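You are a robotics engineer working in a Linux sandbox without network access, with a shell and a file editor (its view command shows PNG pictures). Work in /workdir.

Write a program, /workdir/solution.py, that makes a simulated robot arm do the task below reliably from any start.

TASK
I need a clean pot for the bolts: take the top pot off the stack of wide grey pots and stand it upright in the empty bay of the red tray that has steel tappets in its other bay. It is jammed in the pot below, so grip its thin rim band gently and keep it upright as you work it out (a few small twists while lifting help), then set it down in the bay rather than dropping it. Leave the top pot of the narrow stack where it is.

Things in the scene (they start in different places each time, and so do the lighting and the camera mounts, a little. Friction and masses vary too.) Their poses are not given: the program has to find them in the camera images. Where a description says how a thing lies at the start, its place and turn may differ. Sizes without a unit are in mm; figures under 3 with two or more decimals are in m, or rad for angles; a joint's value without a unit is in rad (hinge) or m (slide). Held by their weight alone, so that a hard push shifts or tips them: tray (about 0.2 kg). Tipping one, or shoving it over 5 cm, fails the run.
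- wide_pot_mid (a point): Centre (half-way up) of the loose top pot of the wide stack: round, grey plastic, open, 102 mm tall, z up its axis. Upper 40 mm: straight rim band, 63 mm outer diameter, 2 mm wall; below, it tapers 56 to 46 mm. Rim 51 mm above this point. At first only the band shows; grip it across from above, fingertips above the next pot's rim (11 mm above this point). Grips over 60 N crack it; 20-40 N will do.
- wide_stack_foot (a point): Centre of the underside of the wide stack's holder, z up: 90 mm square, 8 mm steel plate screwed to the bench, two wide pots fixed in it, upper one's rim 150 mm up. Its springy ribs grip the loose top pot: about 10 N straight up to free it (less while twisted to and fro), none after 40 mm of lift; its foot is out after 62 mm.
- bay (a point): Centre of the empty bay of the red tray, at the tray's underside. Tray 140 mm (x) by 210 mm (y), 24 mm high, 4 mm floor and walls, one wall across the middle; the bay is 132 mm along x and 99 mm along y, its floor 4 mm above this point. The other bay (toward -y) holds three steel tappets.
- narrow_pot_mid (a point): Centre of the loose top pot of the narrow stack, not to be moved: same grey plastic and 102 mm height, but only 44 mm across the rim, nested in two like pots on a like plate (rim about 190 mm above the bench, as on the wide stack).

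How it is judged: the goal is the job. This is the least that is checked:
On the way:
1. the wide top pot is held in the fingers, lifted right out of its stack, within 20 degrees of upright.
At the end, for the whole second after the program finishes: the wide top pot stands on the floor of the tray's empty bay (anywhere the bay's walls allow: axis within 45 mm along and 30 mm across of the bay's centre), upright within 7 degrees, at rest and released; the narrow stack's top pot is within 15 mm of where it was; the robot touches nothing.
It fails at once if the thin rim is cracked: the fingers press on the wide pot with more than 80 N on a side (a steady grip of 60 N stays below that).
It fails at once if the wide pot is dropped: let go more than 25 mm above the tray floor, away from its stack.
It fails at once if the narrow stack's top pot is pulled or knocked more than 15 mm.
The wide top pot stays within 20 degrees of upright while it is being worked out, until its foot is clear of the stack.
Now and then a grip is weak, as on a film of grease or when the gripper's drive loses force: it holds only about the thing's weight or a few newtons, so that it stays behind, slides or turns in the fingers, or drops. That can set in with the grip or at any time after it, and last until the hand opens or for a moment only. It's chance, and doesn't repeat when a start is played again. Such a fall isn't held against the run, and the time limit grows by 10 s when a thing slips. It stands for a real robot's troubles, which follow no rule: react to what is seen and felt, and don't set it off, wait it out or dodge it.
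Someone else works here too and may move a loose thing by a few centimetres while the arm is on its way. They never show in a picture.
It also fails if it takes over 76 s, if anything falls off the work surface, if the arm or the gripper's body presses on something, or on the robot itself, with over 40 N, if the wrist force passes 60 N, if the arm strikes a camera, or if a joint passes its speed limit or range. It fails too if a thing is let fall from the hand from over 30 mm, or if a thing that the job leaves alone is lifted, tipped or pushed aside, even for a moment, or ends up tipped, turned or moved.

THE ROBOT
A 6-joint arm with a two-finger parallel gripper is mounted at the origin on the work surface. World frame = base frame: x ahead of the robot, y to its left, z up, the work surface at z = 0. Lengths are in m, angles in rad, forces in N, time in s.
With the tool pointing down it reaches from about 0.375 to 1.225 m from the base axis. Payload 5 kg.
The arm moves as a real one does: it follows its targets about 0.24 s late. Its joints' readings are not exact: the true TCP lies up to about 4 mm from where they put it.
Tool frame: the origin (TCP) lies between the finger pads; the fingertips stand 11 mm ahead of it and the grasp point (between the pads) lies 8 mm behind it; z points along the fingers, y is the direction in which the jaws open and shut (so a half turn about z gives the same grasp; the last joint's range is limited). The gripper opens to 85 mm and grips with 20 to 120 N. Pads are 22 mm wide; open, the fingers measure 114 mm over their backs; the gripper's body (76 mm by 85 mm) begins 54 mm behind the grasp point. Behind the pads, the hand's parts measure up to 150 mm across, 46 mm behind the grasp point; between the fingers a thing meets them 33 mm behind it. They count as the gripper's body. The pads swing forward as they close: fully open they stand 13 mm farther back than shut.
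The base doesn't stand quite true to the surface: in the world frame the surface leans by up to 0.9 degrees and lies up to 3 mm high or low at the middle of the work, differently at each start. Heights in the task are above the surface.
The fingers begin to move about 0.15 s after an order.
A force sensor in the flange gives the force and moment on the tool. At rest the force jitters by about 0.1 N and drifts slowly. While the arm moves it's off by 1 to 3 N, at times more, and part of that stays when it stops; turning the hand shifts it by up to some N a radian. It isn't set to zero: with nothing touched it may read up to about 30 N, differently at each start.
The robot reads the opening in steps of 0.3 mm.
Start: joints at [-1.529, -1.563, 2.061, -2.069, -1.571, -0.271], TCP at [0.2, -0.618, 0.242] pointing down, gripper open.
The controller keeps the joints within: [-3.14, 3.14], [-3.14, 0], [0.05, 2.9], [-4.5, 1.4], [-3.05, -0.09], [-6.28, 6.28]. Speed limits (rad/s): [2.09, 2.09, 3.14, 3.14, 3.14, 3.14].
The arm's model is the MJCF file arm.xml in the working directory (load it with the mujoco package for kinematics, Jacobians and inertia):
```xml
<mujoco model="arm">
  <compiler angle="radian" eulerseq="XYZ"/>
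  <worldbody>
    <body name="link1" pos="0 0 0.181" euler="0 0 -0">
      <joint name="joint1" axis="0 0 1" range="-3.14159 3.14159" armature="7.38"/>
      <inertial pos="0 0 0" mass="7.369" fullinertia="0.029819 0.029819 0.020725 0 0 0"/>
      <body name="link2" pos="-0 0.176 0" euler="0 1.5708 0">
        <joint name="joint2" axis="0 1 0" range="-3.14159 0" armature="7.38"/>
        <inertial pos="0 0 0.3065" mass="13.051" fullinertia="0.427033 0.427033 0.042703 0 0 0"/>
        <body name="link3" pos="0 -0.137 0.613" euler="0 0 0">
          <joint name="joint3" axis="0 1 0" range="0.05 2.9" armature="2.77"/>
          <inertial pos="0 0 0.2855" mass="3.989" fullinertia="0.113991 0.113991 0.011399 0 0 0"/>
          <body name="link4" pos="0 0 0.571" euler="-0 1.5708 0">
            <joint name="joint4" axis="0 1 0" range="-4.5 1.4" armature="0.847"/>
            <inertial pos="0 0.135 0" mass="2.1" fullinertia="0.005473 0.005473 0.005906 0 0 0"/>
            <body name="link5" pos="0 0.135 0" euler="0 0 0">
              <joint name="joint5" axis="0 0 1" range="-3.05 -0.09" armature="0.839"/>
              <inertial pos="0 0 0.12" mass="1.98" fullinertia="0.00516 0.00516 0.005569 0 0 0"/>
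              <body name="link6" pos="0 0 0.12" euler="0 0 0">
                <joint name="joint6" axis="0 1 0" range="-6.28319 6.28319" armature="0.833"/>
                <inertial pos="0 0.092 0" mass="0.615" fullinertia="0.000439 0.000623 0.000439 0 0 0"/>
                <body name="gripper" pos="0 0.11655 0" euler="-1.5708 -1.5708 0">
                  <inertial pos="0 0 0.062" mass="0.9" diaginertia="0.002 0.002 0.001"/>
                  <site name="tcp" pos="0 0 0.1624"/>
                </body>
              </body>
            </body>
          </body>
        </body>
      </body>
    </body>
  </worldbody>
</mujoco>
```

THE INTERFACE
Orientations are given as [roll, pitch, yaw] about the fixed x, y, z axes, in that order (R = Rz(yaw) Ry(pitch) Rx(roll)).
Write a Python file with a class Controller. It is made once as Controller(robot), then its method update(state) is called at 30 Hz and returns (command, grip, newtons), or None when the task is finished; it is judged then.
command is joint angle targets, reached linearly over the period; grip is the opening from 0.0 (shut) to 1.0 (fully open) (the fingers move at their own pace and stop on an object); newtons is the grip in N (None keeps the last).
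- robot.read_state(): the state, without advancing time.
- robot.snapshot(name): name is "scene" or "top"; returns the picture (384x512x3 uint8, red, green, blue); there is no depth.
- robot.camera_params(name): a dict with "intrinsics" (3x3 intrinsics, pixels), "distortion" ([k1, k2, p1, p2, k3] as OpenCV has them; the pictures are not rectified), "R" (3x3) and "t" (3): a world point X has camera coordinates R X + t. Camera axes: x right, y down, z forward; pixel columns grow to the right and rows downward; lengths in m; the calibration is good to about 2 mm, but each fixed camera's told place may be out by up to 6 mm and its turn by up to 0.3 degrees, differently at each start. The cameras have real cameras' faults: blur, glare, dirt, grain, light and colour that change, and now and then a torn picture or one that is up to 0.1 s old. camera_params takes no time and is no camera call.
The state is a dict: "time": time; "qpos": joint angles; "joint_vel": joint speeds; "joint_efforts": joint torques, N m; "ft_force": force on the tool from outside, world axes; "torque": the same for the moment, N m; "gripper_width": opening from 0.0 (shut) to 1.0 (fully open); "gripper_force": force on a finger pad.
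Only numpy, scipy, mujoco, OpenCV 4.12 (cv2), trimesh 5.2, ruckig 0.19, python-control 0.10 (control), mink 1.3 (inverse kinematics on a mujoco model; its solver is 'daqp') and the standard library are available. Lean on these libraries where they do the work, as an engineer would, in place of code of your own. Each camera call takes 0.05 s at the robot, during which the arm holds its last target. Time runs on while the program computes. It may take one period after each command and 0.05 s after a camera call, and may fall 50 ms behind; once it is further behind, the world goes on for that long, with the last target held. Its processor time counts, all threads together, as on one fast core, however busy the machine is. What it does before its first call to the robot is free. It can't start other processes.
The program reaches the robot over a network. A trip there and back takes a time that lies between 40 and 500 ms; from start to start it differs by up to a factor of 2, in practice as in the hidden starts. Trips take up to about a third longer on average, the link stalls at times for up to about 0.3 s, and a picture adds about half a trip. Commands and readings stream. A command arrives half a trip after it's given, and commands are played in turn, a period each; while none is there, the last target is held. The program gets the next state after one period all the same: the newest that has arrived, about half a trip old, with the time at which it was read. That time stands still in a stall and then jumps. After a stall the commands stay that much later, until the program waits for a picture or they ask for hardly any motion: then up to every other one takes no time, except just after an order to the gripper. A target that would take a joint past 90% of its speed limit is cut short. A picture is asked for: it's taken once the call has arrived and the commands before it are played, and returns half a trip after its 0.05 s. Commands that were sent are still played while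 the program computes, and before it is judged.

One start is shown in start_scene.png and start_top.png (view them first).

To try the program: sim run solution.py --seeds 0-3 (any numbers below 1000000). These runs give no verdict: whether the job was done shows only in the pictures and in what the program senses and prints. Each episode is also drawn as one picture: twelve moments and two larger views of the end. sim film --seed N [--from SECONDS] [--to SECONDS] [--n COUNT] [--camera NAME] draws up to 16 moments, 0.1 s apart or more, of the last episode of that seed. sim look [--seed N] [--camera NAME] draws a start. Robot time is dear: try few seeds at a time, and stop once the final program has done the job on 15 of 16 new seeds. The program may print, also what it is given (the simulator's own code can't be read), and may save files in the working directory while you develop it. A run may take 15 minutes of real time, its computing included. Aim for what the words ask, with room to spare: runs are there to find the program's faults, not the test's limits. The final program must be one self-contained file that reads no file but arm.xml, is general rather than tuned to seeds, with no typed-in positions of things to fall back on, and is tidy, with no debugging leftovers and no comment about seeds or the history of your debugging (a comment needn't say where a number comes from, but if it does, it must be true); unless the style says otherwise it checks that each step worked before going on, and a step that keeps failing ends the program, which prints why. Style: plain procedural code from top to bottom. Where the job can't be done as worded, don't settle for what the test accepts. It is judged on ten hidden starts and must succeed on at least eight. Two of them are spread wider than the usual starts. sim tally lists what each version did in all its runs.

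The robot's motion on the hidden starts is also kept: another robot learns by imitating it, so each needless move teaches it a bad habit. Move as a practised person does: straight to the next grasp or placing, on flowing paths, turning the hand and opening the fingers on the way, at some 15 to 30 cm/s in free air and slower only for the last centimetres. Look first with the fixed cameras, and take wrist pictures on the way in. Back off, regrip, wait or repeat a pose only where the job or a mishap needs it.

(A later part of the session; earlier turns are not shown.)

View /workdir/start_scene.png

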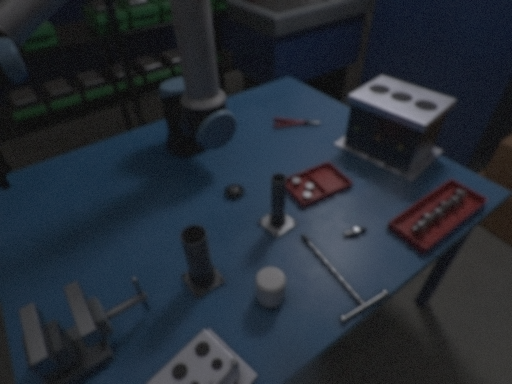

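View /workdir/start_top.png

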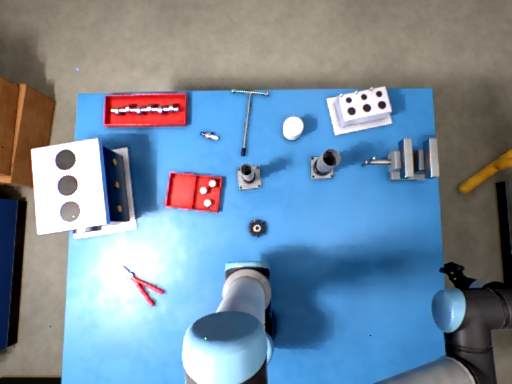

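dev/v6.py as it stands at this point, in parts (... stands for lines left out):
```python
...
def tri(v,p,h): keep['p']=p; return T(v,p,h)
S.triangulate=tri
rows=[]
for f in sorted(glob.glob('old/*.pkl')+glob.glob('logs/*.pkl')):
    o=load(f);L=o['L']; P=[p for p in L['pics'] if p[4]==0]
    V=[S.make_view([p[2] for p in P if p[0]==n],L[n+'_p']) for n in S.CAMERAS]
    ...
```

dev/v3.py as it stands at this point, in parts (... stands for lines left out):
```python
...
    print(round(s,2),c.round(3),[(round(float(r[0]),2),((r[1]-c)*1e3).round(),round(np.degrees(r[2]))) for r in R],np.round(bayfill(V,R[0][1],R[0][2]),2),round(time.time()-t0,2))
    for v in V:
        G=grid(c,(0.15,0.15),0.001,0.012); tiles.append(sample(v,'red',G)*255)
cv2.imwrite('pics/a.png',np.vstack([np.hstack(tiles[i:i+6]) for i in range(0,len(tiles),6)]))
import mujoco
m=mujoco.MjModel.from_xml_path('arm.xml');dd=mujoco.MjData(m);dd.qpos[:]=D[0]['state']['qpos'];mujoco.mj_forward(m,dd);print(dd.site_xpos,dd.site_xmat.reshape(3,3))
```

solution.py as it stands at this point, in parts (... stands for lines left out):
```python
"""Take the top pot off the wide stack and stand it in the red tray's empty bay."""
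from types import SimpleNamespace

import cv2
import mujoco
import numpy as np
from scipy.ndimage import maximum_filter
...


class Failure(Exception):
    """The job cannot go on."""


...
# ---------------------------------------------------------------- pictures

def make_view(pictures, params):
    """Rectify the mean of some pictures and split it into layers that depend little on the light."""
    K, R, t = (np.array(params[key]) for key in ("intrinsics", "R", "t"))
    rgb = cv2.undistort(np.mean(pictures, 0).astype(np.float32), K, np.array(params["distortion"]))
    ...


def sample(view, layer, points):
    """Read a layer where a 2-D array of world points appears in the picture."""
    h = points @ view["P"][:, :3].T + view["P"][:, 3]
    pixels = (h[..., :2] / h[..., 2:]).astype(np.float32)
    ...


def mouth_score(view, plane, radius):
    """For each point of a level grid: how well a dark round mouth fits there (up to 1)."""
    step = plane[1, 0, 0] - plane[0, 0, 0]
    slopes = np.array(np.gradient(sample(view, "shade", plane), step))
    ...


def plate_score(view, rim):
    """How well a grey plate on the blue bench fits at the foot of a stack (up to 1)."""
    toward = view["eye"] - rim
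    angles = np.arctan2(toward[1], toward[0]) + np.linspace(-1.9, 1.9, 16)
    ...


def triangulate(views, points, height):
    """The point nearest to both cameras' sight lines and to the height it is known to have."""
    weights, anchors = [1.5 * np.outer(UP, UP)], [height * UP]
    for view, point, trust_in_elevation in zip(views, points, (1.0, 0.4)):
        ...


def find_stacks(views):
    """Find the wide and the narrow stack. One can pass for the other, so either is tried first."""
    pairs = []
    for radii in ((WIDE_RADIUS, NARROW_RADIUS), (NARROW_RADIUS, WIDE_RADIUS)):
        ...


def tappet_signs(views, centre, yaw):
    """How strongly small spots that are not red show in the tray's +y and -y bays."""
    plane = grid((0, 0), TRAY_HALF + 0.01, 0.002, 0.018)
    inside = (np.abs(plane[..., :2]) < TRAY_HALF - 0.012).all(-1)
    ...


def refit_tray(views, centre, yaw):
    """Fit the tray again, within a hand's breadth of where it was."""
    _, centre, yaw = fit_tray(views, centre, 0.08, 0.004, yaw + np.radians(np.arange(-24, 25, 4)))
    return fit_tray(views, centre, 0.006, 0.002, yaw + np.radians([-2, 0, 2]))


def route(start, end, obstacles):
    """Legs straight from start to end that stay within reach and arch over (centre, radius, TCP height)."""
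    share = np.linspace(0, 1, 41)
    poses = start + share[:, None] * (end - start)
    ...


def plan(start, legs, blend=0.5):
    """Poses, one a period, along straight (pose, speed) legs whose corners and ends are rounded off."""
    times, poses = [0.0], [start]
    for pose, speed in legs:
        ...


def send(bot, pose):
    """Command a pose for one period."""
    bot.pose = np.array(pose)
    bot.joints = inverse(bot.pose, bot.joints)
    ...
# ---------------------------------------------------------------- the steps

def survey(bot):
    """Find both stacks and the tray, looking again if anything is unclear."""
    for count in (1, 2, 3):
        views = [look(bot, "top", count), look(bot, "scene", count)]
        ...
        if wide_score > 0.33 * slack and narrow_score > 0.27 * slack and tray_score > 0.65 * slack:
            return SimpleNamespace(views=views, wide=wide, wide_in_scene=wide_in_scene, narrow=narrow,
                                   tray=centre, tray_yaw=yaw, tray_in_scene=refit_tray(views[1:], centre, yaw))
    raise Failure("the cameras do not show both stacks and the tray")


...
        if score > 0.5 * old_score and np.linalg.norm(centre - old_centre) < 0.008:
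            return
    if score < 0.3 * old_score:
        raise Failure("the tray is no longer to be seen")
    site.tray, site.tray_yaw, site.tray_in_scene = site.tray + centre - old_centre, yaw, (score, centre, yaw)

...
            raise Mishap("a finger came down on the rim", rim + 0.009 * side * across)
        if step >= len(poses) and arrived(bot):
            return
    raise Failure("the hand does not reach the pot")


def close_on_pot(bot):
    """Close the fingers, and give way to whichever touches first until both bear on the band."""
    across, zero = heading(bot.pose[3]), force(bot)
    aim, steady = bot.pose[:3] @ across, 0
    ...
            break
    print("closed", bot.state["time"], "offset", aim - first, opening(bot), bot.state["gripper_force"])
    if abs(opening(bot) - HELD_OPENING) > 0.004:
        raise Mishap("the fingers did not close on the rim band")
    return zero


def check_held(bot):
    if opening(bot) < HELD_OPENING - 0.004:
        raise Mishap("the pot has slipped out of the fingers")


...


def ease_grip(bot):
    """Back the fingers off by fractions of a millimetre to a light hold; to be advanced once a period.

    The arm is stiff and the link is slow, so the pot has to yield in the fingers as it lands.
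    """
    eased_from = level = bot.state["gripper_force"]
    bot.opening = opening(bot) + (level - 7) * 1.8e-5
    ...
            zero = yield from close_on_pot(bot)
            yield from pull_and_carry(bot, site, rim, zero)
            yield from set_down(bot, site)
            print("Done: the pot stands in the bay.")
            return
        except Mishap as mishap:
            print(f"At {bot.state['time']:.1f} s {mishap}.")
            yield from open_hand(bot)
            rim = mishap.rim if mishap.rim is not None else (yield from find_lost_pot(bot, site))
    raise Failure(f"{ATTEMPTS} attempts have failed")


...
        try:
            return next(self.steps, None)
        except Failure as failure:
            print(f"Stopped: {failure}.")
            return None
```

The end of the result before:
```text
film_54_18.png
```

```bash
cd /workdir; python dev/v6.py | tail -30; cp solution.py dev/sol_v3.py; cat > solution.py <<'E'
"""Take the top pot off the wide stack and stand it in the red tray's empty bay.

The job runs top to bottom in job(), near the end of the file. Steps that move the robot are
generators that yield one command a period. Units are m, rad, N and s.
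"""
from types import SimpleNamespace

import cv2
import mujoco
import numpy as np
from scipy.ndimage import maximum_filter
from scipy.spatial.transform import Rotation

cv2.setNumThreads(1)

DT = 1 / 30
UP = np.array([0.0, 0.0, 1.0])

# The things.
STACK_TOP = 0.190
NESTING = 0.040  # from one rim to the next, and the lift over which the ribs let go
POT_HEIGHT = 0.102
WIDE_RADIUS, NARROW_RADIUS = 0.0315, 0.022
POT_PROFILE = ((0.0, WIDE_RADIUS), (0.040, WIDE_RADIUS), (POT_HEIGHT, 0.023))  # depth below the rim, radius
LYING_SLOPE = np.radians(8)  # of the axis of a pot that rests on its band and its foot
TRAY_HALF = np.array([0.070, 0.105])
TRAY_HEIGHT, TRAY_FLOOR = 0.024, 0.004
BAY_OFFSET = 0.0515
SEARCH_MIDDLE, SEARCH_HALF = (0.60, 0.0), (0.38, 0.62)  # the part of the bench that is searched

# The hand and its motion.
FULL_OPENING = 0.085
HELD_OPENING = 0.0622  # as read with the rim band between the pads
GRIP_OPENING = 0.055  # ordered while gripping; the fingers only get there if the pot is gone
GRIP_DEPTH = 0.017  # TCP below the rim
GRIP_NEWTONS, FIRM_NEWTONS, WEAK_NEWTONS = 20.0, 35.0, 10.0
TCP_ERROR = (0.0025, -0.001)  # usual lead of the hand over its readings: outward, and round the base
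PICK_TILT = np.radians(45)  # of the hand when it picks up a lying pot
MIN_REACH = 0.41
FREE_SPEED = 0.27
ATTEMPTS = 6

MODEL = mujoco.MjModel.from_xml_path("arm.xml")
DATA = mujoco.MjData(MODEL)


class Failure(Exception):
    """The job cannot go on."""


class Mishap(Exception):
    """A step went wrong and can be tried again. Carries the pot's place if that is known."""

    def __init__(self, reason, pot=None):
        super().__init__(reason)
        self.pot = pot


def unit(vector):
    return vector / np.linalg.norm(vector, axis=-1, keepdims=True)


def heading(angle):
    return np.array([np.cos(angle), np.sin(angle), 0.0])


def bearing(vector):
    return np.arctan2(vector[1], vector[0])


def turn_2d(angle):
    return np.array([[np.cos(angle), -np.sin(angle)], [np.sin(angle), np.cos(angle)]])


def pot_at(rim, axis=UP, in_stack=False):
    """The pot's place: the centre of its rim, and its axis from foot to rim."""
    return SimpleNamespace(rim=rim, axis=axis, in_stack=in_stack)


# ---------------------------------------------------------------- pictures

def make_view(pictures, params):
    """Rectify the mean of some pictures and split it into layers that depend little on the light."""
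    K, R, t = (np.array(params[key]) for key in ("intrinsics", "R", "t"))
    rgb = cv2.undistort(np.mean(pictures, 0).astype(np.float32), K, np.array(params["distortion"]))
    r, g, b = cv2.split(cv2.GaussianBlur(rgb, (0, 0), 0.7))
    dark = 0.2 * np.median(b) + 0.1
    red = np.maximum(r - np.maximum(g, b), 0) / (r + dark)
    red_level = np.percentile(red, 99.5) + 0.01
    return {"P": K @ np.c_[R, t], "eye": -R.T @ t,
            "shade": np.log(0.5 * (b + g) + dark), "blue": np.log((b + dark) / (r + dark)),
            "red": np.minimum(red / (0.4 * red_level), 1).astype(np.float32)}


def look(bot, name, count=1):
    return make_view([bot.robot.snapshot(name) for _ in range(count)], bot.robot.camera_params(name))


def pixels(view, points):
    h = points @ view["P"][:, :3].T + view["P"][:, 3]
    return (h[..., :2] / h[..., 2:]).astype(np.float32)


def sample(view, layer, points):
    """Read a layer where a 2-D array of world points appears in the picture."""
    return cv2.remap(view[layer], pixels(view, points), None, cv2.INTER_LINEAR, borderMode=cv2.BORDER_REPLICATE)


def grid(centre, half, step, z):
    xs, ys = (c + np.arange(-h, h + step / 2, step) for c, h in zip(centre, np.broadcast_to(half, 2)))
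    x, y = np.meshgrid(xs, ys, indexing="ij")
    return np.stack([x, y, np.full_like(x, z)], -1)


def sight_axes(view, point):
    """The two directions across a camera's line of sight to a point: the level one and the other."""
    ray = unit(point - view["eye"])
    side = unit(np.cross(UP, ray))
    return side, np.cross(ray, side)


def triangulate(views, points, height):
    """The point nearest to both cameras' sight lines and to the height it is known to have."""
    weights, anchors = [1.5 * np.outer(UP, UP)], [height * UP]
    for view, point, trust_in_elevation in zip(views, points, (1.0, 0.4)):
        side, over = sight_axes(view, point)
        weights.append(np.outer(side, side) + trust_in_elevation * np.outer(over, over))
        anchors.append(point)
    return np.linalg.solve(sum(weights), sum(w @ a for w, a in zip(weights, anchors)))


# ---------------------------------------------------------------- finding the stacks

def mouth_score(view, plane, radius):
    """For each point of a level grid: how well a dark round mouth fits there (up to 1)."""
    step = plane[1, 0, 0] - plane[0, 0, 0]
    slopes = np.array(np.gradient(sample(view, "shade", plane), step))
    slopes /= np.sqrt((slopes ** 2).sum(0) + 15.0 ** 2)
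    n = int(radius / step) + 3
    offsets = np.mgrid[-n:n + 1, -n:n + 1] * step
    distance = np.hypot(*offsets) + 1e-9
    ring = np.exp(-0.5 * ((distance - radius + 0.003) / 0.0012) ** 2)
    return sum(cv2.filter2D(s, -1, o / distance * ring / ring.sum()) for s, o in zip(slopes, offsets))


def outline_score(view, rims, radius):
    """For each rim centre: how well the outline of a grey stack below it fits (up to 1)."""
    away = unit((rims - view["eye"]) * [1, 1, 0])
    side = np.cross(UP, away)
    depth, arc = np.linspace(0.005, 0.115, 10), np.linspace(-1.2, 1.2, 8)
    angle = np.r_[np.full(10, np.pi / 2), np.full(10, -np.pi / 2), arc][:, None]
    normals = np.cos(angle) * away[:, None] + np.sin(angle) * side[:, None]
    axis = rims[:, None] - np.r_[depth, depth, np.zeros(8)][:, None] * UP
    outer, inner = axis + (radius + 0.002) * normals, axis + (radius - 0.004) * normals
    steps = [np.maximum(sample(view, key, outer) - sample(view, key, inner), 0) for key in ("shade", "blue")]
    return np.tanh(np.hypot(*steps) / 0.25).mean(1)


def plate_score(view, rim):
    """How well a grey plate on the blue bench fits at the foot of a stack (up to 1)."""
    rays = np.array([heading(bearing(view["eye"] - rim) + angle) for angle in np.linspace(-1.9, 1.9, 16)])
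    inner, outer = sample(view, "blue", rim * [1, 1, 0] + np.array([0.038 * rays, 0.075 * rays]))
    return np.tanh(np.maximum(outer - inner, 0) / 0.2).mean()


def find_stack(views, radius, apart_from=None):
    """Find a stack's top rim: a mouth from above that has an outline from the side and a plate below."""
    top, scene = views
    plane = grid(SEARCH_MIDDLE, SEARCH_HALF, 0.002, STACK_TOP)
    mouths = mouth_score(top, plane, radius)
    if apart_from is not None:
        mouths[np.linalg.norm(plane - apart_from.rim, axis=-1) < 0.085] = -1
    peaks = np.argwhere(mouths == maximum_filter(mouths, 15))
    candidates = []
    for i, j in peaks[np.argsort(-mouths[tuple(peaks.T)])[:20]]:
        near = grid(plane[i, j], 0.024, 0.003, STACK_TOP).reshape(-1, 3)
        outlines = outline_score(scene, near, radius)
        above, aside = plane[i, j], near[outlines.argmax()]
        plate = min(1, plate_score(top, above) + plate_score(scene, aside))
        candidates.append(((mouths[i, j] - 0.3) / 0.7 * outlines.max() * plate, above, aside))
    score, above, aside = max(candidates, key=lambda candidate: candidate[0])

    plane, middle = grid(above, 0.04, 0.001, STACK_TOP), np.s_[35:46, 35:46]
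    above = plane[middle].reshape(-1, 3)[mouth_score(top, plane, radius)[middle].argmax()]
    near = grid(aside, 0.005, 0.001, STACK_TOP).reshape(-1, 3)
    aside = near[outline_score(scene, near, radius).argmax()]
    return SimpleNamespace(score=score, rim=triangulate(views, (above, aside), STACK_TOP), rim_in_scene=aside)


def find_stacks(views):
    """Find the wide and the narrow stack. One can pass for the other, so either is tried first."""
    wide, narrow = find_stack(views, WIDE_RADIUS), find_stack(views, NARROW_RADIUS)
    pairs = [(wide, find_stack(views, NARROW_RADIUS, wide)), (find_stack(views, WIDE_RADIUS, narrow), narrow)]
    return max(pairs, key=lambda pair: pair[0].score + pair[1].score)


def rim_rise(before, now, rim):
    """How far the top of a stack has moved up between two views; -NESTING if the top pot is gone."""
    side, over = sight_axes(before, rim)
    flat = grid((0, 0), (0.038, 0.032), 0.002, 0)
    patch = rim + flat[..., :1] * side + flat[..., 1:2] * over
    rises = np.arange(-0.044, 0.0441, 0.002)
    layers = np.array([[sample(view, key, patch + rise * UP) for key in ("shade", "blue")]
                       for view, rise in [(before, 0.0)] + [(now, rise) for rise in rises]])
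    layers = unit((layers - layers.mean((2, 3), keepdims=True)).reshape(len(layers), -1))
    return rises[np.argmax(layers[1:] @ layers[0])]


# ---------------------------------------------------------------- finding the tray

def fit_tray(views, centre, half, step, yaws):
    """Best fit of the tray's red rectangle: its score (up to 1), centre and yaw."""
    n = int(0.2 / step)
    plane = grid(centre, np.add(half, n * step), step, TRAY_HEIGHT / 2)
    red = np.mean([sample(view, "red", plane) for view in views], 0)
    offsets = np.moveaxis(np.mgrid[-n:n + 1, -n:n + 1] * step, 0, -1)
    fits = []
    for yaw in yaws:
        outside = (np.abs(offsets @ turn_2d(yaw)) - TRAY_HALF).max(-1) - 0.002
        template = -np.tanh(outside / 0.004) * (np.abs(outside) < 0.025)
        template[(outside > 0.02) & (outside < 0.06)] = -1.5  # tells it from a longer red tray
        template /= template[template > 0].sum()
        scores = cv2.matchTemplate(red, template.astype(np.float32), cv2.TM_CCORR)
        i, j = np.unravel_index(scores.argmax(), scores.shape)
        fits.append(SimpleNamespace(score=scores[i, j], centre=plane[i + n, j + n, :2], yaw=yaw))
    return max(fits, key=lambda fit: fit.score)


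def refit_tray(views, tray):
    """Fit the tray again, within a hand's breadth of where it was."""
    tray = fit_tray(views, tray.centre, 0.08, 0.004, tray.yaw + np.radians(np.arange(-24, 25, 4)))
    return fit_tray(views, tray.centre, 0.006, 0.002, tray.yaw + np.radians([-2, 0, 2]))


def tappet_signs(views, tray):
    """How strongly small spots that are not red show in the tray's +y and -y bays."""
    plane = grid((0, 0), TRAY_HALF + 0.01, 0.002, 0.018)
    inside = (np.abs(plane[..., :2]) < TRAY_HALF - 0.012).all(-1)
    bays = [inside & (plane[..., 1] > 0.01), inside & (plane[..., 1] < -0.01)]
    plane[..., :2] = plane[..., :2] @ turn_2d(tray.yaw).T + tray.centre
    disc = cv2.getStructuringElement(cv2.MORPH_ELLIPSE, (23, 23))
    top, scene = (cv2.morphologyEx(sample(view, "red", plane), cv2.MORPH_BLACKHAT, disc) for view in views)
    return [(top + 0.5 * scene)[bay].mean() for bay in bays]


def find_tray(views):
    """Find the tray, with the yaw that puts the empty bay toward its +y. No score if neither is empty."""
    tray = fit_tray(views, SEARCH_MIDDLE, SEARCH_HALF, 0.006, np.radians(np.arange(-90, 90, 7.5)))
    tray = refit_tray(views, tray)
    plus, minus = tappet_signs(views, tray)
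    if plus > minus:
        tray.yaw += np.pi
    if min(plus, minus) >= 0.6 * max(plus, minus):
        tray.score = 0.0
    return tray


def bay_centre(tray):
    return tray.centre + turn_2d(tray.yaw) @ [0, BAY_OFFSET]


# ---------------------------------------------------------------- finding the pot once it has left the stack

def mark_new_things(before, now):
    """Add the layer "new" to a view: near 1 where something not red stands that was not there before."""
    shade, blue = (now[key] - before[key] for key in ("shade", "blue"))
    shade, blue = (layer - cv2.blur(np.clip(layer, *np.percentile(layer, (15, 85))), (81, 81))
                   for layer in (shade, blue))
    uncovered_bench = before["red"] * (now["blue"] > 0.6 * np.percentile(now["blue"], 75))
    new = np.tanh((np.hypot(0.6 * shade, blue) / 0.2) ** 2) * (1 - now["red"]) * (1 - uncovered_bench)
    now["new"] = new.astype(np.float32)


def fit_silhouette(view, middle, axis, slack):
    """Slide the pot's silhouette by up to slack pixels over the new things: best score, and its middle."""
    u = unit(np.cross(axis, [0.1, 0.2, 1.0]))
    circle = np.array([np.cos(a) * u + np.sin(a) * np.cross(axis, u) for a in np.arange(16) * np.pi / 8])
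    surface = np.vstack([middle + (POT_HEIGHT / 2 - depth) * axis + radius * circle for depth, radius in POT_PROFILE])
    centre = pixels(view, middle)
    mask = np.zeros((101, 101), np.float32)
    cv2.fillConvexPoly(mask, cv2.convexHull(np.round(8 * (pixels(view, surface) - centre + 50)).astype(np.int32)),
                       1.0, shift=3)
    window = cv2.getRectSubPix(view["new"], (101 + 2 * slack,) * 2, centre.tolist())
    _, score, _, corner = cv2.minMaxLoc(cv2.matchTemplate(window - 0.5, mask, cv2.TM_CCORR))
    ray = np.linalg.solve(view["P"][:, :3], np.r_[centre + corner - slack, 1])
    pixels_per_m = np.linalg.norm(pixels(view, middle + 0.01 * sight_axes(view, middle)[0]) - centre) / 0.01
    side_area = 0.058 * POT_HEIGHT * pixels_per_m ** 2
    return 2 * score / side_area, view["eye"] + ray * (middle[2] - view["eye"][2]) / ray[2]


def find_loose_pot(views, site):
    """Find the pot, standing or lying on the bench, as the new thing in both views."""
    plane = grid(SEARCH_MIDDLE, SEARCH_HALF + np.array([0.05, 0.05]), 0.004, 0.04)
    seen = []
    for before, view in zip(site.views, views):
        mark_new_things(before, view)
        for z in np.linspace(0, NESTING, 3):
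            rim = site.wide.rim - z * UP
            centre = pixels(view, rim)
            radius = np.linalg.norm(pixels(view, rim + 0.038 * sight_axes(view, rim)[0]) - centre)
            cv2.circle(view["new"], np.round(centre).astype(int).tolist(), round(float(radius)), 0.0, -1)
        seen.append(cv2.GaussianBlur(sample(view, "new", plane), (0, 0), 4))
    spot = plane.reshape(-1, 3)[np.argmax(seen[0] * (0.3 + seen[1]))]

    attitudes = [(UP, POT_HEIGHT / 2)] + [(np.cos(LYING_SLOPE) * heading(yaw) + np.sin(LYING_SLOPE) * UP, 0.030)
                                          for yaw in np.radians(np.arange(0, 360, 7.5))]
    fits = []
    for axis, height in attitudes:
        scores, middles = zip(*(fit_silhouette(view, np.r_[spot[:2], height], axis, 14) for view in views))
        fits.append((np.mean(scores), triangulate(views, middles, height), axis))
    score, middle, axis = max(fits, key=lambda fit: fit[0])
    print("loose", score, middle.round(3), axis.round(2), np.round([f[0] for f in fits], 2))
    if score < 0.3:
        raise Failure("the pot is nowhere to be seen")
    return pot_at(middle + POT_HEIGHT / 2 * axis, axis)


# ---------------------------------------------------------------- motion
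# A pose is [x, y, z, jaw, tilt]: the TCP, the heading of the line along which the jaws close,
# and the hand's turn about that line away from pointing straight down.

def pointing(pose):
    return np.sin(pose[4]) * np.cross(UP, heading(pose[3])) - np.cos(pose[4]) * UP


def shifted(pose, offset):
    return np.r_[pose[:3] + offset, pose[3:]]


def at_height(pose, z):
    return np.r_[pose[:2], z, pose[3:]]


def nearest_jaw(angle, present, period=np.pi):
    """Of the jaw headings that give the same grasp, the one nearest to the present one."""
    return present + (angle - present + period / 2) % period - period / 2


def forward(joints):
    DATA.qpos[:] = joints
    mujoco.mj_kinematics(MODEL, DATA)
    mujoco.mj_comPos(MODEL, DATA)
    outward = unit(DATA.site_xpos[0] * [1, 1, 0])
    position = DATA.site_xpos[0] + TCP_ERROR[0] * outward + TCP_ERROR[1] * np.cross(UP, outward)
    return position, DATA.site_xmat[0].reshape(3, 3).copy()


def inverse(pose, joints):
    across, along = heading(pose[3]), pointing(pose)
    goal = np.column_stack([np.cross(across, along), across, along])
    jacobian = np.zeros((6, 6))
    for _ in range(4):
        position, rotation = forward(joints)
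        mujoco.mj_jacSite(MODEL, DATA, jacobian[:3], jacobian[3:], 0)
        error = np.r_[pose[:3] - position, Rotation.from_matrix(goal @ rotation.T).as_rotvec()]
        joints = joints + np.linalg.solve(jacobian.T @ jacobian + 1e-6 * np.eye(6), jacobian.T @ error)
    if (joints < MODEL.jnt_range[:, 0] + 0.02).any() or (joints > MODEL.jnt_range[:, 1] - 0.02).any():
        raise Failure("the next pose is out of the arm's range")
    return joints


def route(start, end, obstacles=()):
    """Legs straight from start to end that stay within reach and arch over (centre, radius, TCP height)."""
    share = np.linspace(0, 1, 41)
    poses = start + share[:, None] * (end - start)
    reach = np.linalg.norm(poses[:, :2], axis=1, keepdims=True)
    poses[:, :2] *= np.maximum(1, min(MIN_REACH, reach[0, 0], reach[-1, 0]) / reach)
    for centre, radius, height in obstacles:
        for s in share[np.linalg.norm(poses[:, :2] - centre[:2], axis=1) < radius]:
            arch = np.interp(share, [-1e-6, s, 1 + 1e-6], [start[2], height, end[2]])
            poses[:, 2] = np.maximum(poses[:, 2], arch)
    return [(pose, FREE_SPEED) for pose in poses] + [(end, FREE_SPEED)]


def plan(start, legs, blend=0.5):
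    """Poses, one a period, along straight (pose, speed) legs whose corners and ends are rounded off."""
    times, poses = [0.0], [start]
    for pose, speed in legs:
        change = pose - poses[-1]
        times.append(times[-1] + max(np.linalg.norm(change[:3]) / speed, np.linalg.norm(change[3:]) / 1.3, 1e-6))
        poses.append(pose)
    n = round(blend / DT)
    clock = np.arange(-n * DT, times[-1] + (n + 1) * DT, DT)
    window = np.hanning(n + 2)[1:-1]
    return np.column_stack([np.convolve(np.interp(clock, times, column), window / window.sum(), "valid")
                            for column in np.transpose(poses)])[2:]


def tcp(bot):
    return forward(bot.state["qpos"])[0]


def opening(bot):
    return bot.state["gripper_width"] * FULL_OPENING


def force(bot):
    return np.array(bot.state["ft_force"])


def arrived(bot):
    return np.linalg.norm(tcp(bot) - bot.pose[:3]) < 0.0015


def send(bot, pose):
    """Command a pose for one period."""
    bot.pose = np.array(pose)
    bot.joints = inverse(bot.pose, bot.joints)
    yield bot.joints, bot.opening / FULL_OPENING, bot.newtons


def move(bot, legs):
    for pose in plan(bot.pose, legs):
        yield from send(bot, pose)


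def wait_for(bot, condition, what):
    """Hold still until the condition is met."""
    for _ in range(round(4.0 / DT)):
        if condition():
            return
        yield from send(bot, bot.pose)
    raise Failure(f"waited in vain for {what}")


def open_hand(bot):
    bot.opening, bot.newtons = FULL_OPENING, GRIP_NEWTONS
    yield from wait_for(bot, lambda: opening(bot) > 0.072, "the fingers to open")


# ---------------------------------------------------------------- the steps

def survey(bot):
    """Find both stacks and the tray, looking again if anything is unclear."""
    for count, demand in ((1, 1.0), (2, 0.6), (3, 0.5)):
        views = [look(bot, "top", count), look(bot, "scene", count)]
        (wide, narrow), tray = find_stacks(views), find_tray(views)
        print("survey", wide, narrow, tray)
        if wide.score > 0.3 * demand and narrow.score > 0.27 * demand and tray.score > 0.65 * demand:
            return SimpleNamespace(views=views, viewing_pose=bot.pose, wide=wide, narrow=narrow,
                                   tray=tray, tray_in_scene=refit_tray(views[1:], tray))
    raise Failure("the cameras do not show both stacks and the tray")


def follow_tray(bot, site):
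    """Look whether the tray has been moved; if a second look agrees, note where it is now."""
    old = site.tray_in_scene
    for count in (1, 2):
        new = refit_tray([look(bot, "scene", count)], old)
        print("tray now", new.score, old.score, (new.centre - old.centre).round(3), round(new.yaw - old.yaw, 2))
        if new.score > 0.5 * old.score and np.linalg.norm(new.centre - old.centre) < 0.008:
            return
    if new.score < 0.3 * old.score:
        raise Failure("the tray is no longer to be seen")
    site.tray.centre = site.tray.centre + new.centre - old.centre
    site.tray.yaw += new.yaw - old.yaw
    site.tray_in_scene = new


def room_for_hand(pose, site):
    """The least gap between the stacks and the hand and wrist at a pose."""
    across, back = heading(pose[3]), -pointing(pose)
    balls = [(pose[:3] + 0.01 * back + side * 0.042 * across, 0.016) for side in (-1, 1)]
    balls += [(pose[:3] + 0.055 * back + side * 0.05 * across, 0.026) for side in (-1, 1)]
    balls += [(pose[:3] + distance * back, radius) for distance, radius in ((0.1, 0.045), (0.19, 0.05), (0.28, 0.07))]
    stacks = [(site.narrow.rim, NARROW_RADIUS), (site.wide.rim - NESTING * UP, WIDE_RADIUS)]
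    return min(np.hypot(max(np.linalg.norm((centre - top)[:2]) - width, 0), max((centre - top)[2], 0)) - radius
               for centre, radius in balls for top, width in stacks)


def choose_grasp(bot, site, pot):
    """The pose that grips the pot across its rim band."""
    point = pot.rim - GRIP_DEPTH * pot.axis
    # The cameras fix a pot best across the scene camera's line of sight, so the jaws close that way if they can.
    jaw = nearest_jaw(bearing(pot.rim - site.views[1]["eye"]) + np.pi / 2, bot.pose[3] + 0.3)
    if pot.in_stack:
        return np.r_[point, jaw, 0.0]
    if pot.axis[2] > 0.9:
        grasps = [np.r_[point, jaw + turn, 0.0] for turn in (0, 0.8, -0.8, 1.57)]
    else:
        # The hand leans back over the mouth, so that it has less to lean the other way to stand the pot up.
        jaw = nearest_jaw(bearing(pot.axis) + np.pi / 2, bot.pose[3])
        sign = -np.sign(np.cross(UP, heading(jaw)) @ pot.axis)
        grasps = [np.r_[point + 0.003 * pot.axis, jaw, sign * tilt] for tilt in (PICK_TILT, 0.65 * PICK_TILT)]
    for grasp in grasps:
        if min(room_for_hand(shifted(grasp, z * UP), site) for z in (0, 0.05, 0.1)) > 0.008:
            return grasp
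    raise Failure("the pot has fallen too close to a stack to be picked up")


def reach_for(bot, site, pot):
    """Bring the open fingers around the rim band, backing off if one of them comes down on something."""
    grasp = choose_grasp(bot, site, pot)
    back = -pointing(grasp)
    legs = [(grasp, 0.04)]
    if np.linalg.norm(grasp[:3] - bot.pose[:3]) > 0.04:
        legs.insert(0, (shifted(grasp, (0.029 if pot.axis[2] > 0.9 else 0.045) * back), 0.12))
    if np.linalg.norm(grasp[:2] - bot.pose[:2]) > 0.02:
        entry = shifted(grasp, 0.082 * back)
        over = at_height(entry, max(entry[2], STACK_TOP + 0.055))
        legs = route(bot.pose, over, [(site.narrow.rim, 0.11, STACK_TOP + 0.055)]) + [(entry, 0.2)] + legs
    poses = plan(bot.pose, legs)
    zero, torque_zero = force(bot), np.array(bot.state["torque"])
    for step in range(len(poses) + round(3.0 / DT)):
        yield from send(bot, poses[min(step, len(poses) - 1)])
        if np.linalg.norm(tcp(bot) - grasp[:3]) > 0.05:
            zero, torque_zero = force(bot), np.array(bot.state["torque"])
        elif (force(bot) - zero) @ back > 8:
            across = heading(grasp[3])
            side = np.sign((bot.state["torque"] - torque_zero) @ np.cross(across, back))
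            yield from send(bot, np.r_[tcp(bot), grasp[3:]])
            yield from move(bot, [(shifted(grasp, 0.045 * back), 0.1)])
            yield from wait_for(bot, lambda: arrived(bot), "the hand to back off")
            raise Mishap("a finger came down on the pot", pot_at(pot.rim + 0.009 * side * across, pot.axis, pot.in_stack))
        if step >= len(poses) and arrived(bot):
            return
    raise Failure("the hand does not reach the pot")


def close_on_pot(bot):
    """Close the fingers, and give way to whichever touches first until both bear on the band."""
    across, back, zero = heading(bot.pose[3]), -pointing(bot.pose), force(bot)
    aim, steady = bot.pose[:3], 0
    first = aim
    for _ in range(round(3.0 / DT)):
        bot.opening = max(GRIP_OPENING, bot.opening - 0.04 * DT)
        push, gap = force(bot) - zero, max(opening(bot) - HELD_OPENING, 0)
        if abs(push @ across) > 3 or push @ back > 10:
            # The pot's middle is half the remaining gap away, and the pads swing forward as they close it.
            sideways = (tcp(bot) - aim) @ across + np.sign(push @ across) * gap / 2 + push @ across / 20e3
            backward = (tcp(bot) - aim) @ back + gap / 5 + push @ back / 30e3
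            aim = aim + sideways * across + backward * back
        way = aim - bot.pose[:3]
        yield from send(bot, shifted(bot.pose, way * min(1, 0.025 * DT / (np.linalg.norm(way) + 1e-9))))
        steady = steady + 1 if gap < 0.001 and abs(push @ across) < 9 else 0
        if steady >= 4:
            break
    print("closed", bot.state["time"], "offset", (aim - first) @ across, (aim - first) @ back, opening(bot), bot.state["gripper_force"])
    if abs(opening(bot) - HELD_OPENING) > 0.003:
        raise Mishap("the fingers did not close on the rim band")
    return zero


def check_held(bot):
    if opening(bot) < HELD_OPENING - 0.004:
        raise Mishap("the pot has slipped out of the fingers")


def over_bay(site, grasp, pot):
    """The pose that holds the pot upright a little above the bay, with the hand over the tray's own footprint."""
    if pot.axis[2] > 0.9:
        jaw, tilt = nearest_jaw(site.tray.yaw, grasp[3]), 0.0
    else:
        tilt = grasp[4] - np.sign(grasp[4]) * (np.pi / 2 - LYING_SLOPE)
        jaw = nearest_jaw(site.tray.yaw + np.pi * (tilt < 0), grasp[3], 2 * np.pi)
    return np.r_[bay_centre(site.tray), 0.15, jaw, tilt]


def lift_and_carry(bot, site, pot, zero):
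    """Work the pot out of its stack, if it is in it, and bring it over the bay in the same movement."""
    start, hover = bot.pose, over_bay(site, bot.pose, pot)
    risen = pot.rim[2] - site.wide.rim[2] if pot.in_stack else np.inf
    jam = max(NESTING - risen, 0.002)
    hang = POT_HEIGHT - GRIP_DEPTH + 0.04  # with room for a pot that has slid down in the fingers
    clear = at_height(start, STACK_TOP - NESTING + hang)
    obstacles = [(site.wide.rim, 0.08, clear[2]), (site.narrow.rim, 0.11, STACK_TOP + hang)]
    poses = plan(start, [(shifted(start, jam * UP), 0.025), (clear, 0.15)]
                 + route(clear, at_height(hover, 0.21), obstacles) + [(hover, 0.18)])
    n = round(jam / 0.025 / DT) + 6
    phase = np.linspace(0, np.pi, n)
    poses[:n, 3] += 0.13 * np.sin(2 * round(n / 27) * phase) * np.sqrt(np.abs(np.sin(phase)))

    z, slid, weak = tcp(bot)[2], 0.0, 0
    for pose in poses:
        yield from send(bot, pose)
        check_held(bot)
        weak = weak + 1 if bot.state["gripper_force"] < WEAK_NEWTONS else 0
        if risen + pose[2] - start[2] < NESTING + 0.015:
            # The ribs pull back on a pot that comes along, the less the higher it is.
            lift, z = tcp(bot)[2] - z, tcp(bot)[2]
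            pull, hold = (zero - force(bot))[2], 1 - (risen + z - start[2]) / NESTING
            slid += lift if hold > 0.45 and pull < 6 * hold else 0
            if weak >= 3 or slid > 0.009:
                raise Mishap("the grip is too weak to pull the pot out")
            if pull > 35:
                raise Mishap("the fingers have caught the pot below", pot_at(pot.rim + 0.008 * UP, in_stack=True))
        elif weak >= 3:
            bot.newtons = FIRM_NEWTONS
    print("carried", bot.state["time"], "slid", slid, bot.newtons)


def ease_grip(bot):
    """Back the fingers off by fractions of a millimetre to a light hold; to be advanced once a period.

    The arm is stiff and the link is slow, so the pot has to yield in the fingers as it lands.
    """
    eased_from = level = bot.state["gripper_force"]
    bot.opening = opening(bot) + (level - 7) * 1.8e-5
    since = bot.state["time"]
    while True:
        yield
        pressure, time = bot.state["gripper_force"], bot.state["time"]
        if abs(pressure - level) > 0.5:
            level, since = pressure, time
        # The next step waits for the last one to show, or to have clearly done nothing.
        if pressure > 8.5 and time - since > (0.09 if pressure < eased_from - 1 else 1.5):
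            bot.opening += min(pressure - 6, 14) * 3e-5
            eased_from, since = pressure, time


def set_down(bot, site):
    """Lower the pot until it touches the bay's floor, let go and lift the hand clear."""
    floor = TRAY_FLOOR + POT_HEIGHT - GRIP_DEPTH  # the TCP's height at which the pot should touch
    easing = ease_grip(bot)
    if bot.state["gripper_force"] > WEAK_NEWTONS:
        next(easing)
        yield from send(bot, bot.pose)
    follow_tray(bot, site)
    above = np.r_[bay_centre(site.tray), floor + 0.04, nearest_jaw(site.tray.yaw, bot.pose[3]), bot.pose[4]]
    poses = plan(bot.pose, [(above, 0.12), (at_height(above, floor + 0.013), 0.06),
                            (at_height(above, floor - 0.014), 0.016)], blend=0.4)
    recent, step, touched = [force(bot)[2]] * 12, 0, False
    for _ in range(round(12.0 / DT)):
        if bot.state["gripper_force"] > WEAK_NEWTONS or bot.opening > GRIP_OPENING:
            next(easing)
        step += 0.25 if bot.state["gripper_force"] > 14 and bot.pose[2] < floor + 0.011 else 1
        yield from send(bot, poses[min(int(step), len(poses) - 1)])
        check_held(bot)
        recent = recent[1:] + [force(bot)[2]]
        touched = tcp(bot)[2] < floor + 0.035 and min(recent[-2:]) - np.median(recent[:8]) > 3.5
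        if touched or (step >= len(poses) and arrived(bot)):
            break
    else:
        raise Failure("the pot does not reach the bay's floor")
    print("down", bot.state["time"], touched, tcp(bot)[2] - floor, bot.state["gripper_force"], opening(bot))
    bot.pose = at_height(bot.pose, max(bot.pose[2], tcp(bot)[2] - 0.001))
    yield from open_hand(bot)
    yield from move(bot, [(shifted(bot.pose, -0.085 * pointing(bot.pose)), 0.16)])


def check_placed(bot, site):
    """Look whether the pot stands in the bay."""
    yield from wait_for(bot, lambda: tcp(bot)[2] > bot.pose[2] - 0.02, "the hand to lift")
    view = look(bot, "scene")
    mark_new_things(site.views[1], view)
    middle = np.r_[bay_centre(site.tray_in_scene), TRAY_FLOOR + POT_HEIGHT / 2]
    score, _ = fit_silhouette(view, middle, UP, 6)
    print("placed", score)
    if score < 0.1:
        raise Mishap("the pot is not to be seen standing in the bay")


def look_for_pot(bot, site, was_in_stack):
    """Find the pot after a mishap: in the stack if the hand is still there, or else on the bench."""
    at_stack = was_in_stack and np.linalg.norm(bot.pose[:2] - site.wide.rim[:2]) < 0.02
    if not at_stack:
        yield from move(bot, [(at_height(bot.pose, max(bot.pose[2], 0.28)), 0.2)])
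    if was_in_stack:
        rise = rim_rise(site.views[1], look(bot, "scene"), site.wide.rim_in_scene)
        print("rise", rise)
        if rise > -NESTING / 2:
            axis = bot.pose if at_stack and site.gripped else site.wide.rim
            return pot_at(np.r_[axis[:2], site.wide.rim[2] + max(rise, 0)], in_stack=True)
    up = at_height(bot.pose, max(bot.pose[2], 0.28))
    yield from move(bot, [(up, 0.2)] + route(up, site.viewing_pose, [(site.narrow.rim, 0.11, 0.28)]))
    yield from wait_for(bot, lambda: np.linalg.norm(tcp(bot) - bot.pose[:3]) < 0.01, "the arm to clear the view")
    follow_tray(bot, site)
    return find_loose_pot([look(bot, "top", 2), look(bot, "scene", 2)], site)


def stands_in_bay(pot, tray):
    offset = (pot.rim[:2] - bay_centre(tray)) @ turn_2d(tray.yaw)
    return not pot.in_stack and pot.axis[2] > 0.9 and (np.abs(offset) < [0.043, 0.027]).all()


def job(bot):
    site = survey(bot)
    pot = pot_at(site.wide.rim, in_stack=True)
    for _ in range(ATTEMPTS):
        try:
            site.gripped = False
            yield from reach_for(bot, site, pot)
            zero = yield from close_on_pot(bot)
            site.gripped = True
            yield from lift_and_carry(bot, site, pot, zero)
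            yield from set_down(bot, site)
            yield from check_placed(bot, site)
            break
        except Mishap as mishap:
            print(f"At {bot.state['time']:.1f} s: {mishap}.")
            yield from open_hand(bot)
            pot = mishap.pot or (yield from look_for_pot(bot, site, pot.in_stack))
            if stands_in_bay(pot, site.tray):
                break
    else:
        raise Failure(f"{ATTEMPTS} attempts have failed")
    print("Done: the pot stands in the bay.")


class Controller:
    def __init__(self, robot):
        self.bot = SimpleNamespace(robot=robot, state=None, opening=FULL_OPENING, newtons=GRIP_NEWTONS)
        self.steps = job(self.bot)

    def update(self, state):
        bot = self.bot
        if bot.state is None:
            bot.joints = np.array(state["qpos"])
            position, rotation = forward(bot.joints)
            bot.pose = np.r_[position, bearing(rotation[:, 1]), 0.0]
        bot.state = state
        try:
            return next(self.steps, None)
        except Failure as failure:
            print(f"Stopped: {failure}.")
            return None
E
cat > dev/v8.py <<'E'
import sys,pickle,glob,numpy as np,cv2
sys.path.insert(0,'.')
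import solution as S
tiles=[]
for f in sorted(glob.glob('old/2180*.pkl')+glob.glob('old/2176*.pkl')+glob.glob('logs/*.pkl')):
    L=pickle.load(open(f,'rb')); P=[p for p in L['pics'] if p[4]==0]
    V=[S.make_view([[p[2] for p in P if p[0]==n][-1]],L[n+'_p']) for n in S.CAMERAS] if 0 else [S.make_view([[p[2] for p in P if p[0]==n][-1]],L[n+'_p']) for n in ('top','scene')]
    t=S.find_tray(V); ts=S.refit_tray(V[1:],t)
    sc=[p for p in L['pics'] if p[4]>0 and p[0]=='scene']
    if len(sc)<2: continue
    out=[]
    for p in sc[-2:]:
        v=S.make_view([p[2]],L['scene_p']); S.mark_new_things(V[1],v); m=np.r_[S.bay_centre(ts),0.055]
        out.append(round(S.fit_silhouette(v,m,S.UP,6)[0],2))
    c=S.pixels(v,m).tolist(); im=cv2.getRectSubPix(p[2],(80,80),c).astype('f4')
    tiles.append(cv2.resize(np.hstack([np.clip(im*100/im.mean(),0,255),np.dstack([cv2.getRectSubPix(v['new'],(80,80),c)*255]*3)]).astype('u1'),None,fx=2.5,fy=2.5))
    print(f,out)
tiles+=[0*tiles[0]]*(-len(tiles)%4)
cv2.imwrite('pics/a.png',np.vstack([np.hstack(tiles[i:i+4]) for i in range(0,len(tiles),4)])[:,:,::-1])
E
python dev/v8.py
```

View /workdir/pics/a.png

```text
[[  0.55  -0.4    0.22   2.56   1.28   0.62]
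 [  0.53  -0.39  -5.76  -1.51  -3.49   0.64]
 [  0.53  -0.35   4.03  -1.39   1.23   0.86]
 [  0.55  -0.34   4.39   2.21   3.26   0.61]
 [  0.39  -0.33   5.94  -1.32   2.14   0.65]
 [  0.5   -0.31  -0.07  -3.17  -1.88   0.55]
 [  0.37  -0.25  -3.96   0.48  -1.85   0.65]
 [  0.58  -0.24   5.18  -3.34   0.65   0.53]
 [  0.42  -0.22   2.23   2.69   2.35   0.46]
 [  0.53   0.07  -3.37  -0.82  -2.03   0.66]
 [  0.57   0.11   5.48  -3.58   0.86   0.56]
 [  0.59   0.13  -2.93  -5.04  -3.9    0.58]
 [  0.4    0.21  -1.18  -0.96  -0.96   0.64]
 [  0.58   0.23   2.86  -4.89  -1.19   0.57]
 [  0.42   0.24  -1.12   0.13  -0.52   0.53]
 [  0.46   0.26 -10.6    0.83  -4.57   0.33]
 [  0.58   0.31  -1.11   5.15   2.38   0.48]
 [  0.45   0.32   4.86  -3.35   0.42   0.65]
 [  0.62   0.33   6.28   2.96   4.46   0.35]
 [  0.53   0.36  -2.15   1.98   0.01   0.24]
 [  0.44   0.37   8.3   -3.02   2.35   0.46]
 [  0.47   0.38   0.7   -1.48  -0.39   0.24]]
[4.51293426 2.71411935 2.32053825] [ 0.82759124 -0.67666653  0.02863066]
[-0.30163     0.83397307] 4.512069310233787
[-0.23783835 -0.67163439] 2.713225094921507
[-0.13392943  0.03146431] 2.320206622326065
[0.20109122 0.03862023] 2.3154794525854596
[0.20168498] 2.3156142359757186
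[ 0.14852504 -0.11643523] 2.319983916708529
logs/218326_20645.pkl [np.float32(0.27), np.float32(0.33)]
logs/218326_20648.pkl [np.float32(0.24), np.float32(0.41)]
logs/218326_20650.pkl [np.float32(0.0), np.float32(0.28)]
logs/218326_20651.pkl [np.float32(0.09), np.float32(0.23)]
logs/218358_21599.pkl [np.float32(0.18), np.float32(0.39)]
logs/218361_21697.pkl [np.float32(0.23), np.float32(0.38)]
logs/218362_21793.pkl [np.float32(0.11), np.float32(0.48)]
old/217666_8099.pkl [np.float32(-0.24), np.float32(-0.11)]
old/217666_8100.pkl [np.float32(0.07), np.float32(0.15)]
old/217666_8102.pkl [np.float32(0.05), np.float32(0.29)]
old/217666_8104.pkl [np.float32(0.11), np.float32(0.32)]
old/218062_13564.pkl [np.float32(0.21), np.float32(0.38)]
old/218062_13567.pkl [np.float32(0.04), np.float32(0.25)]
old/218062_13568.pkl [np.float32(0.18), np.float32(0.46)]
old/218062_13570.pkl [np.float32(0.08), np.float32(0.25)]
old/218085_13770.pkl [np.float32(0.22), np.float32(0.59)]
old/218090_14008.pkl [np.float32(0.16), np.float32(0.45)]
```

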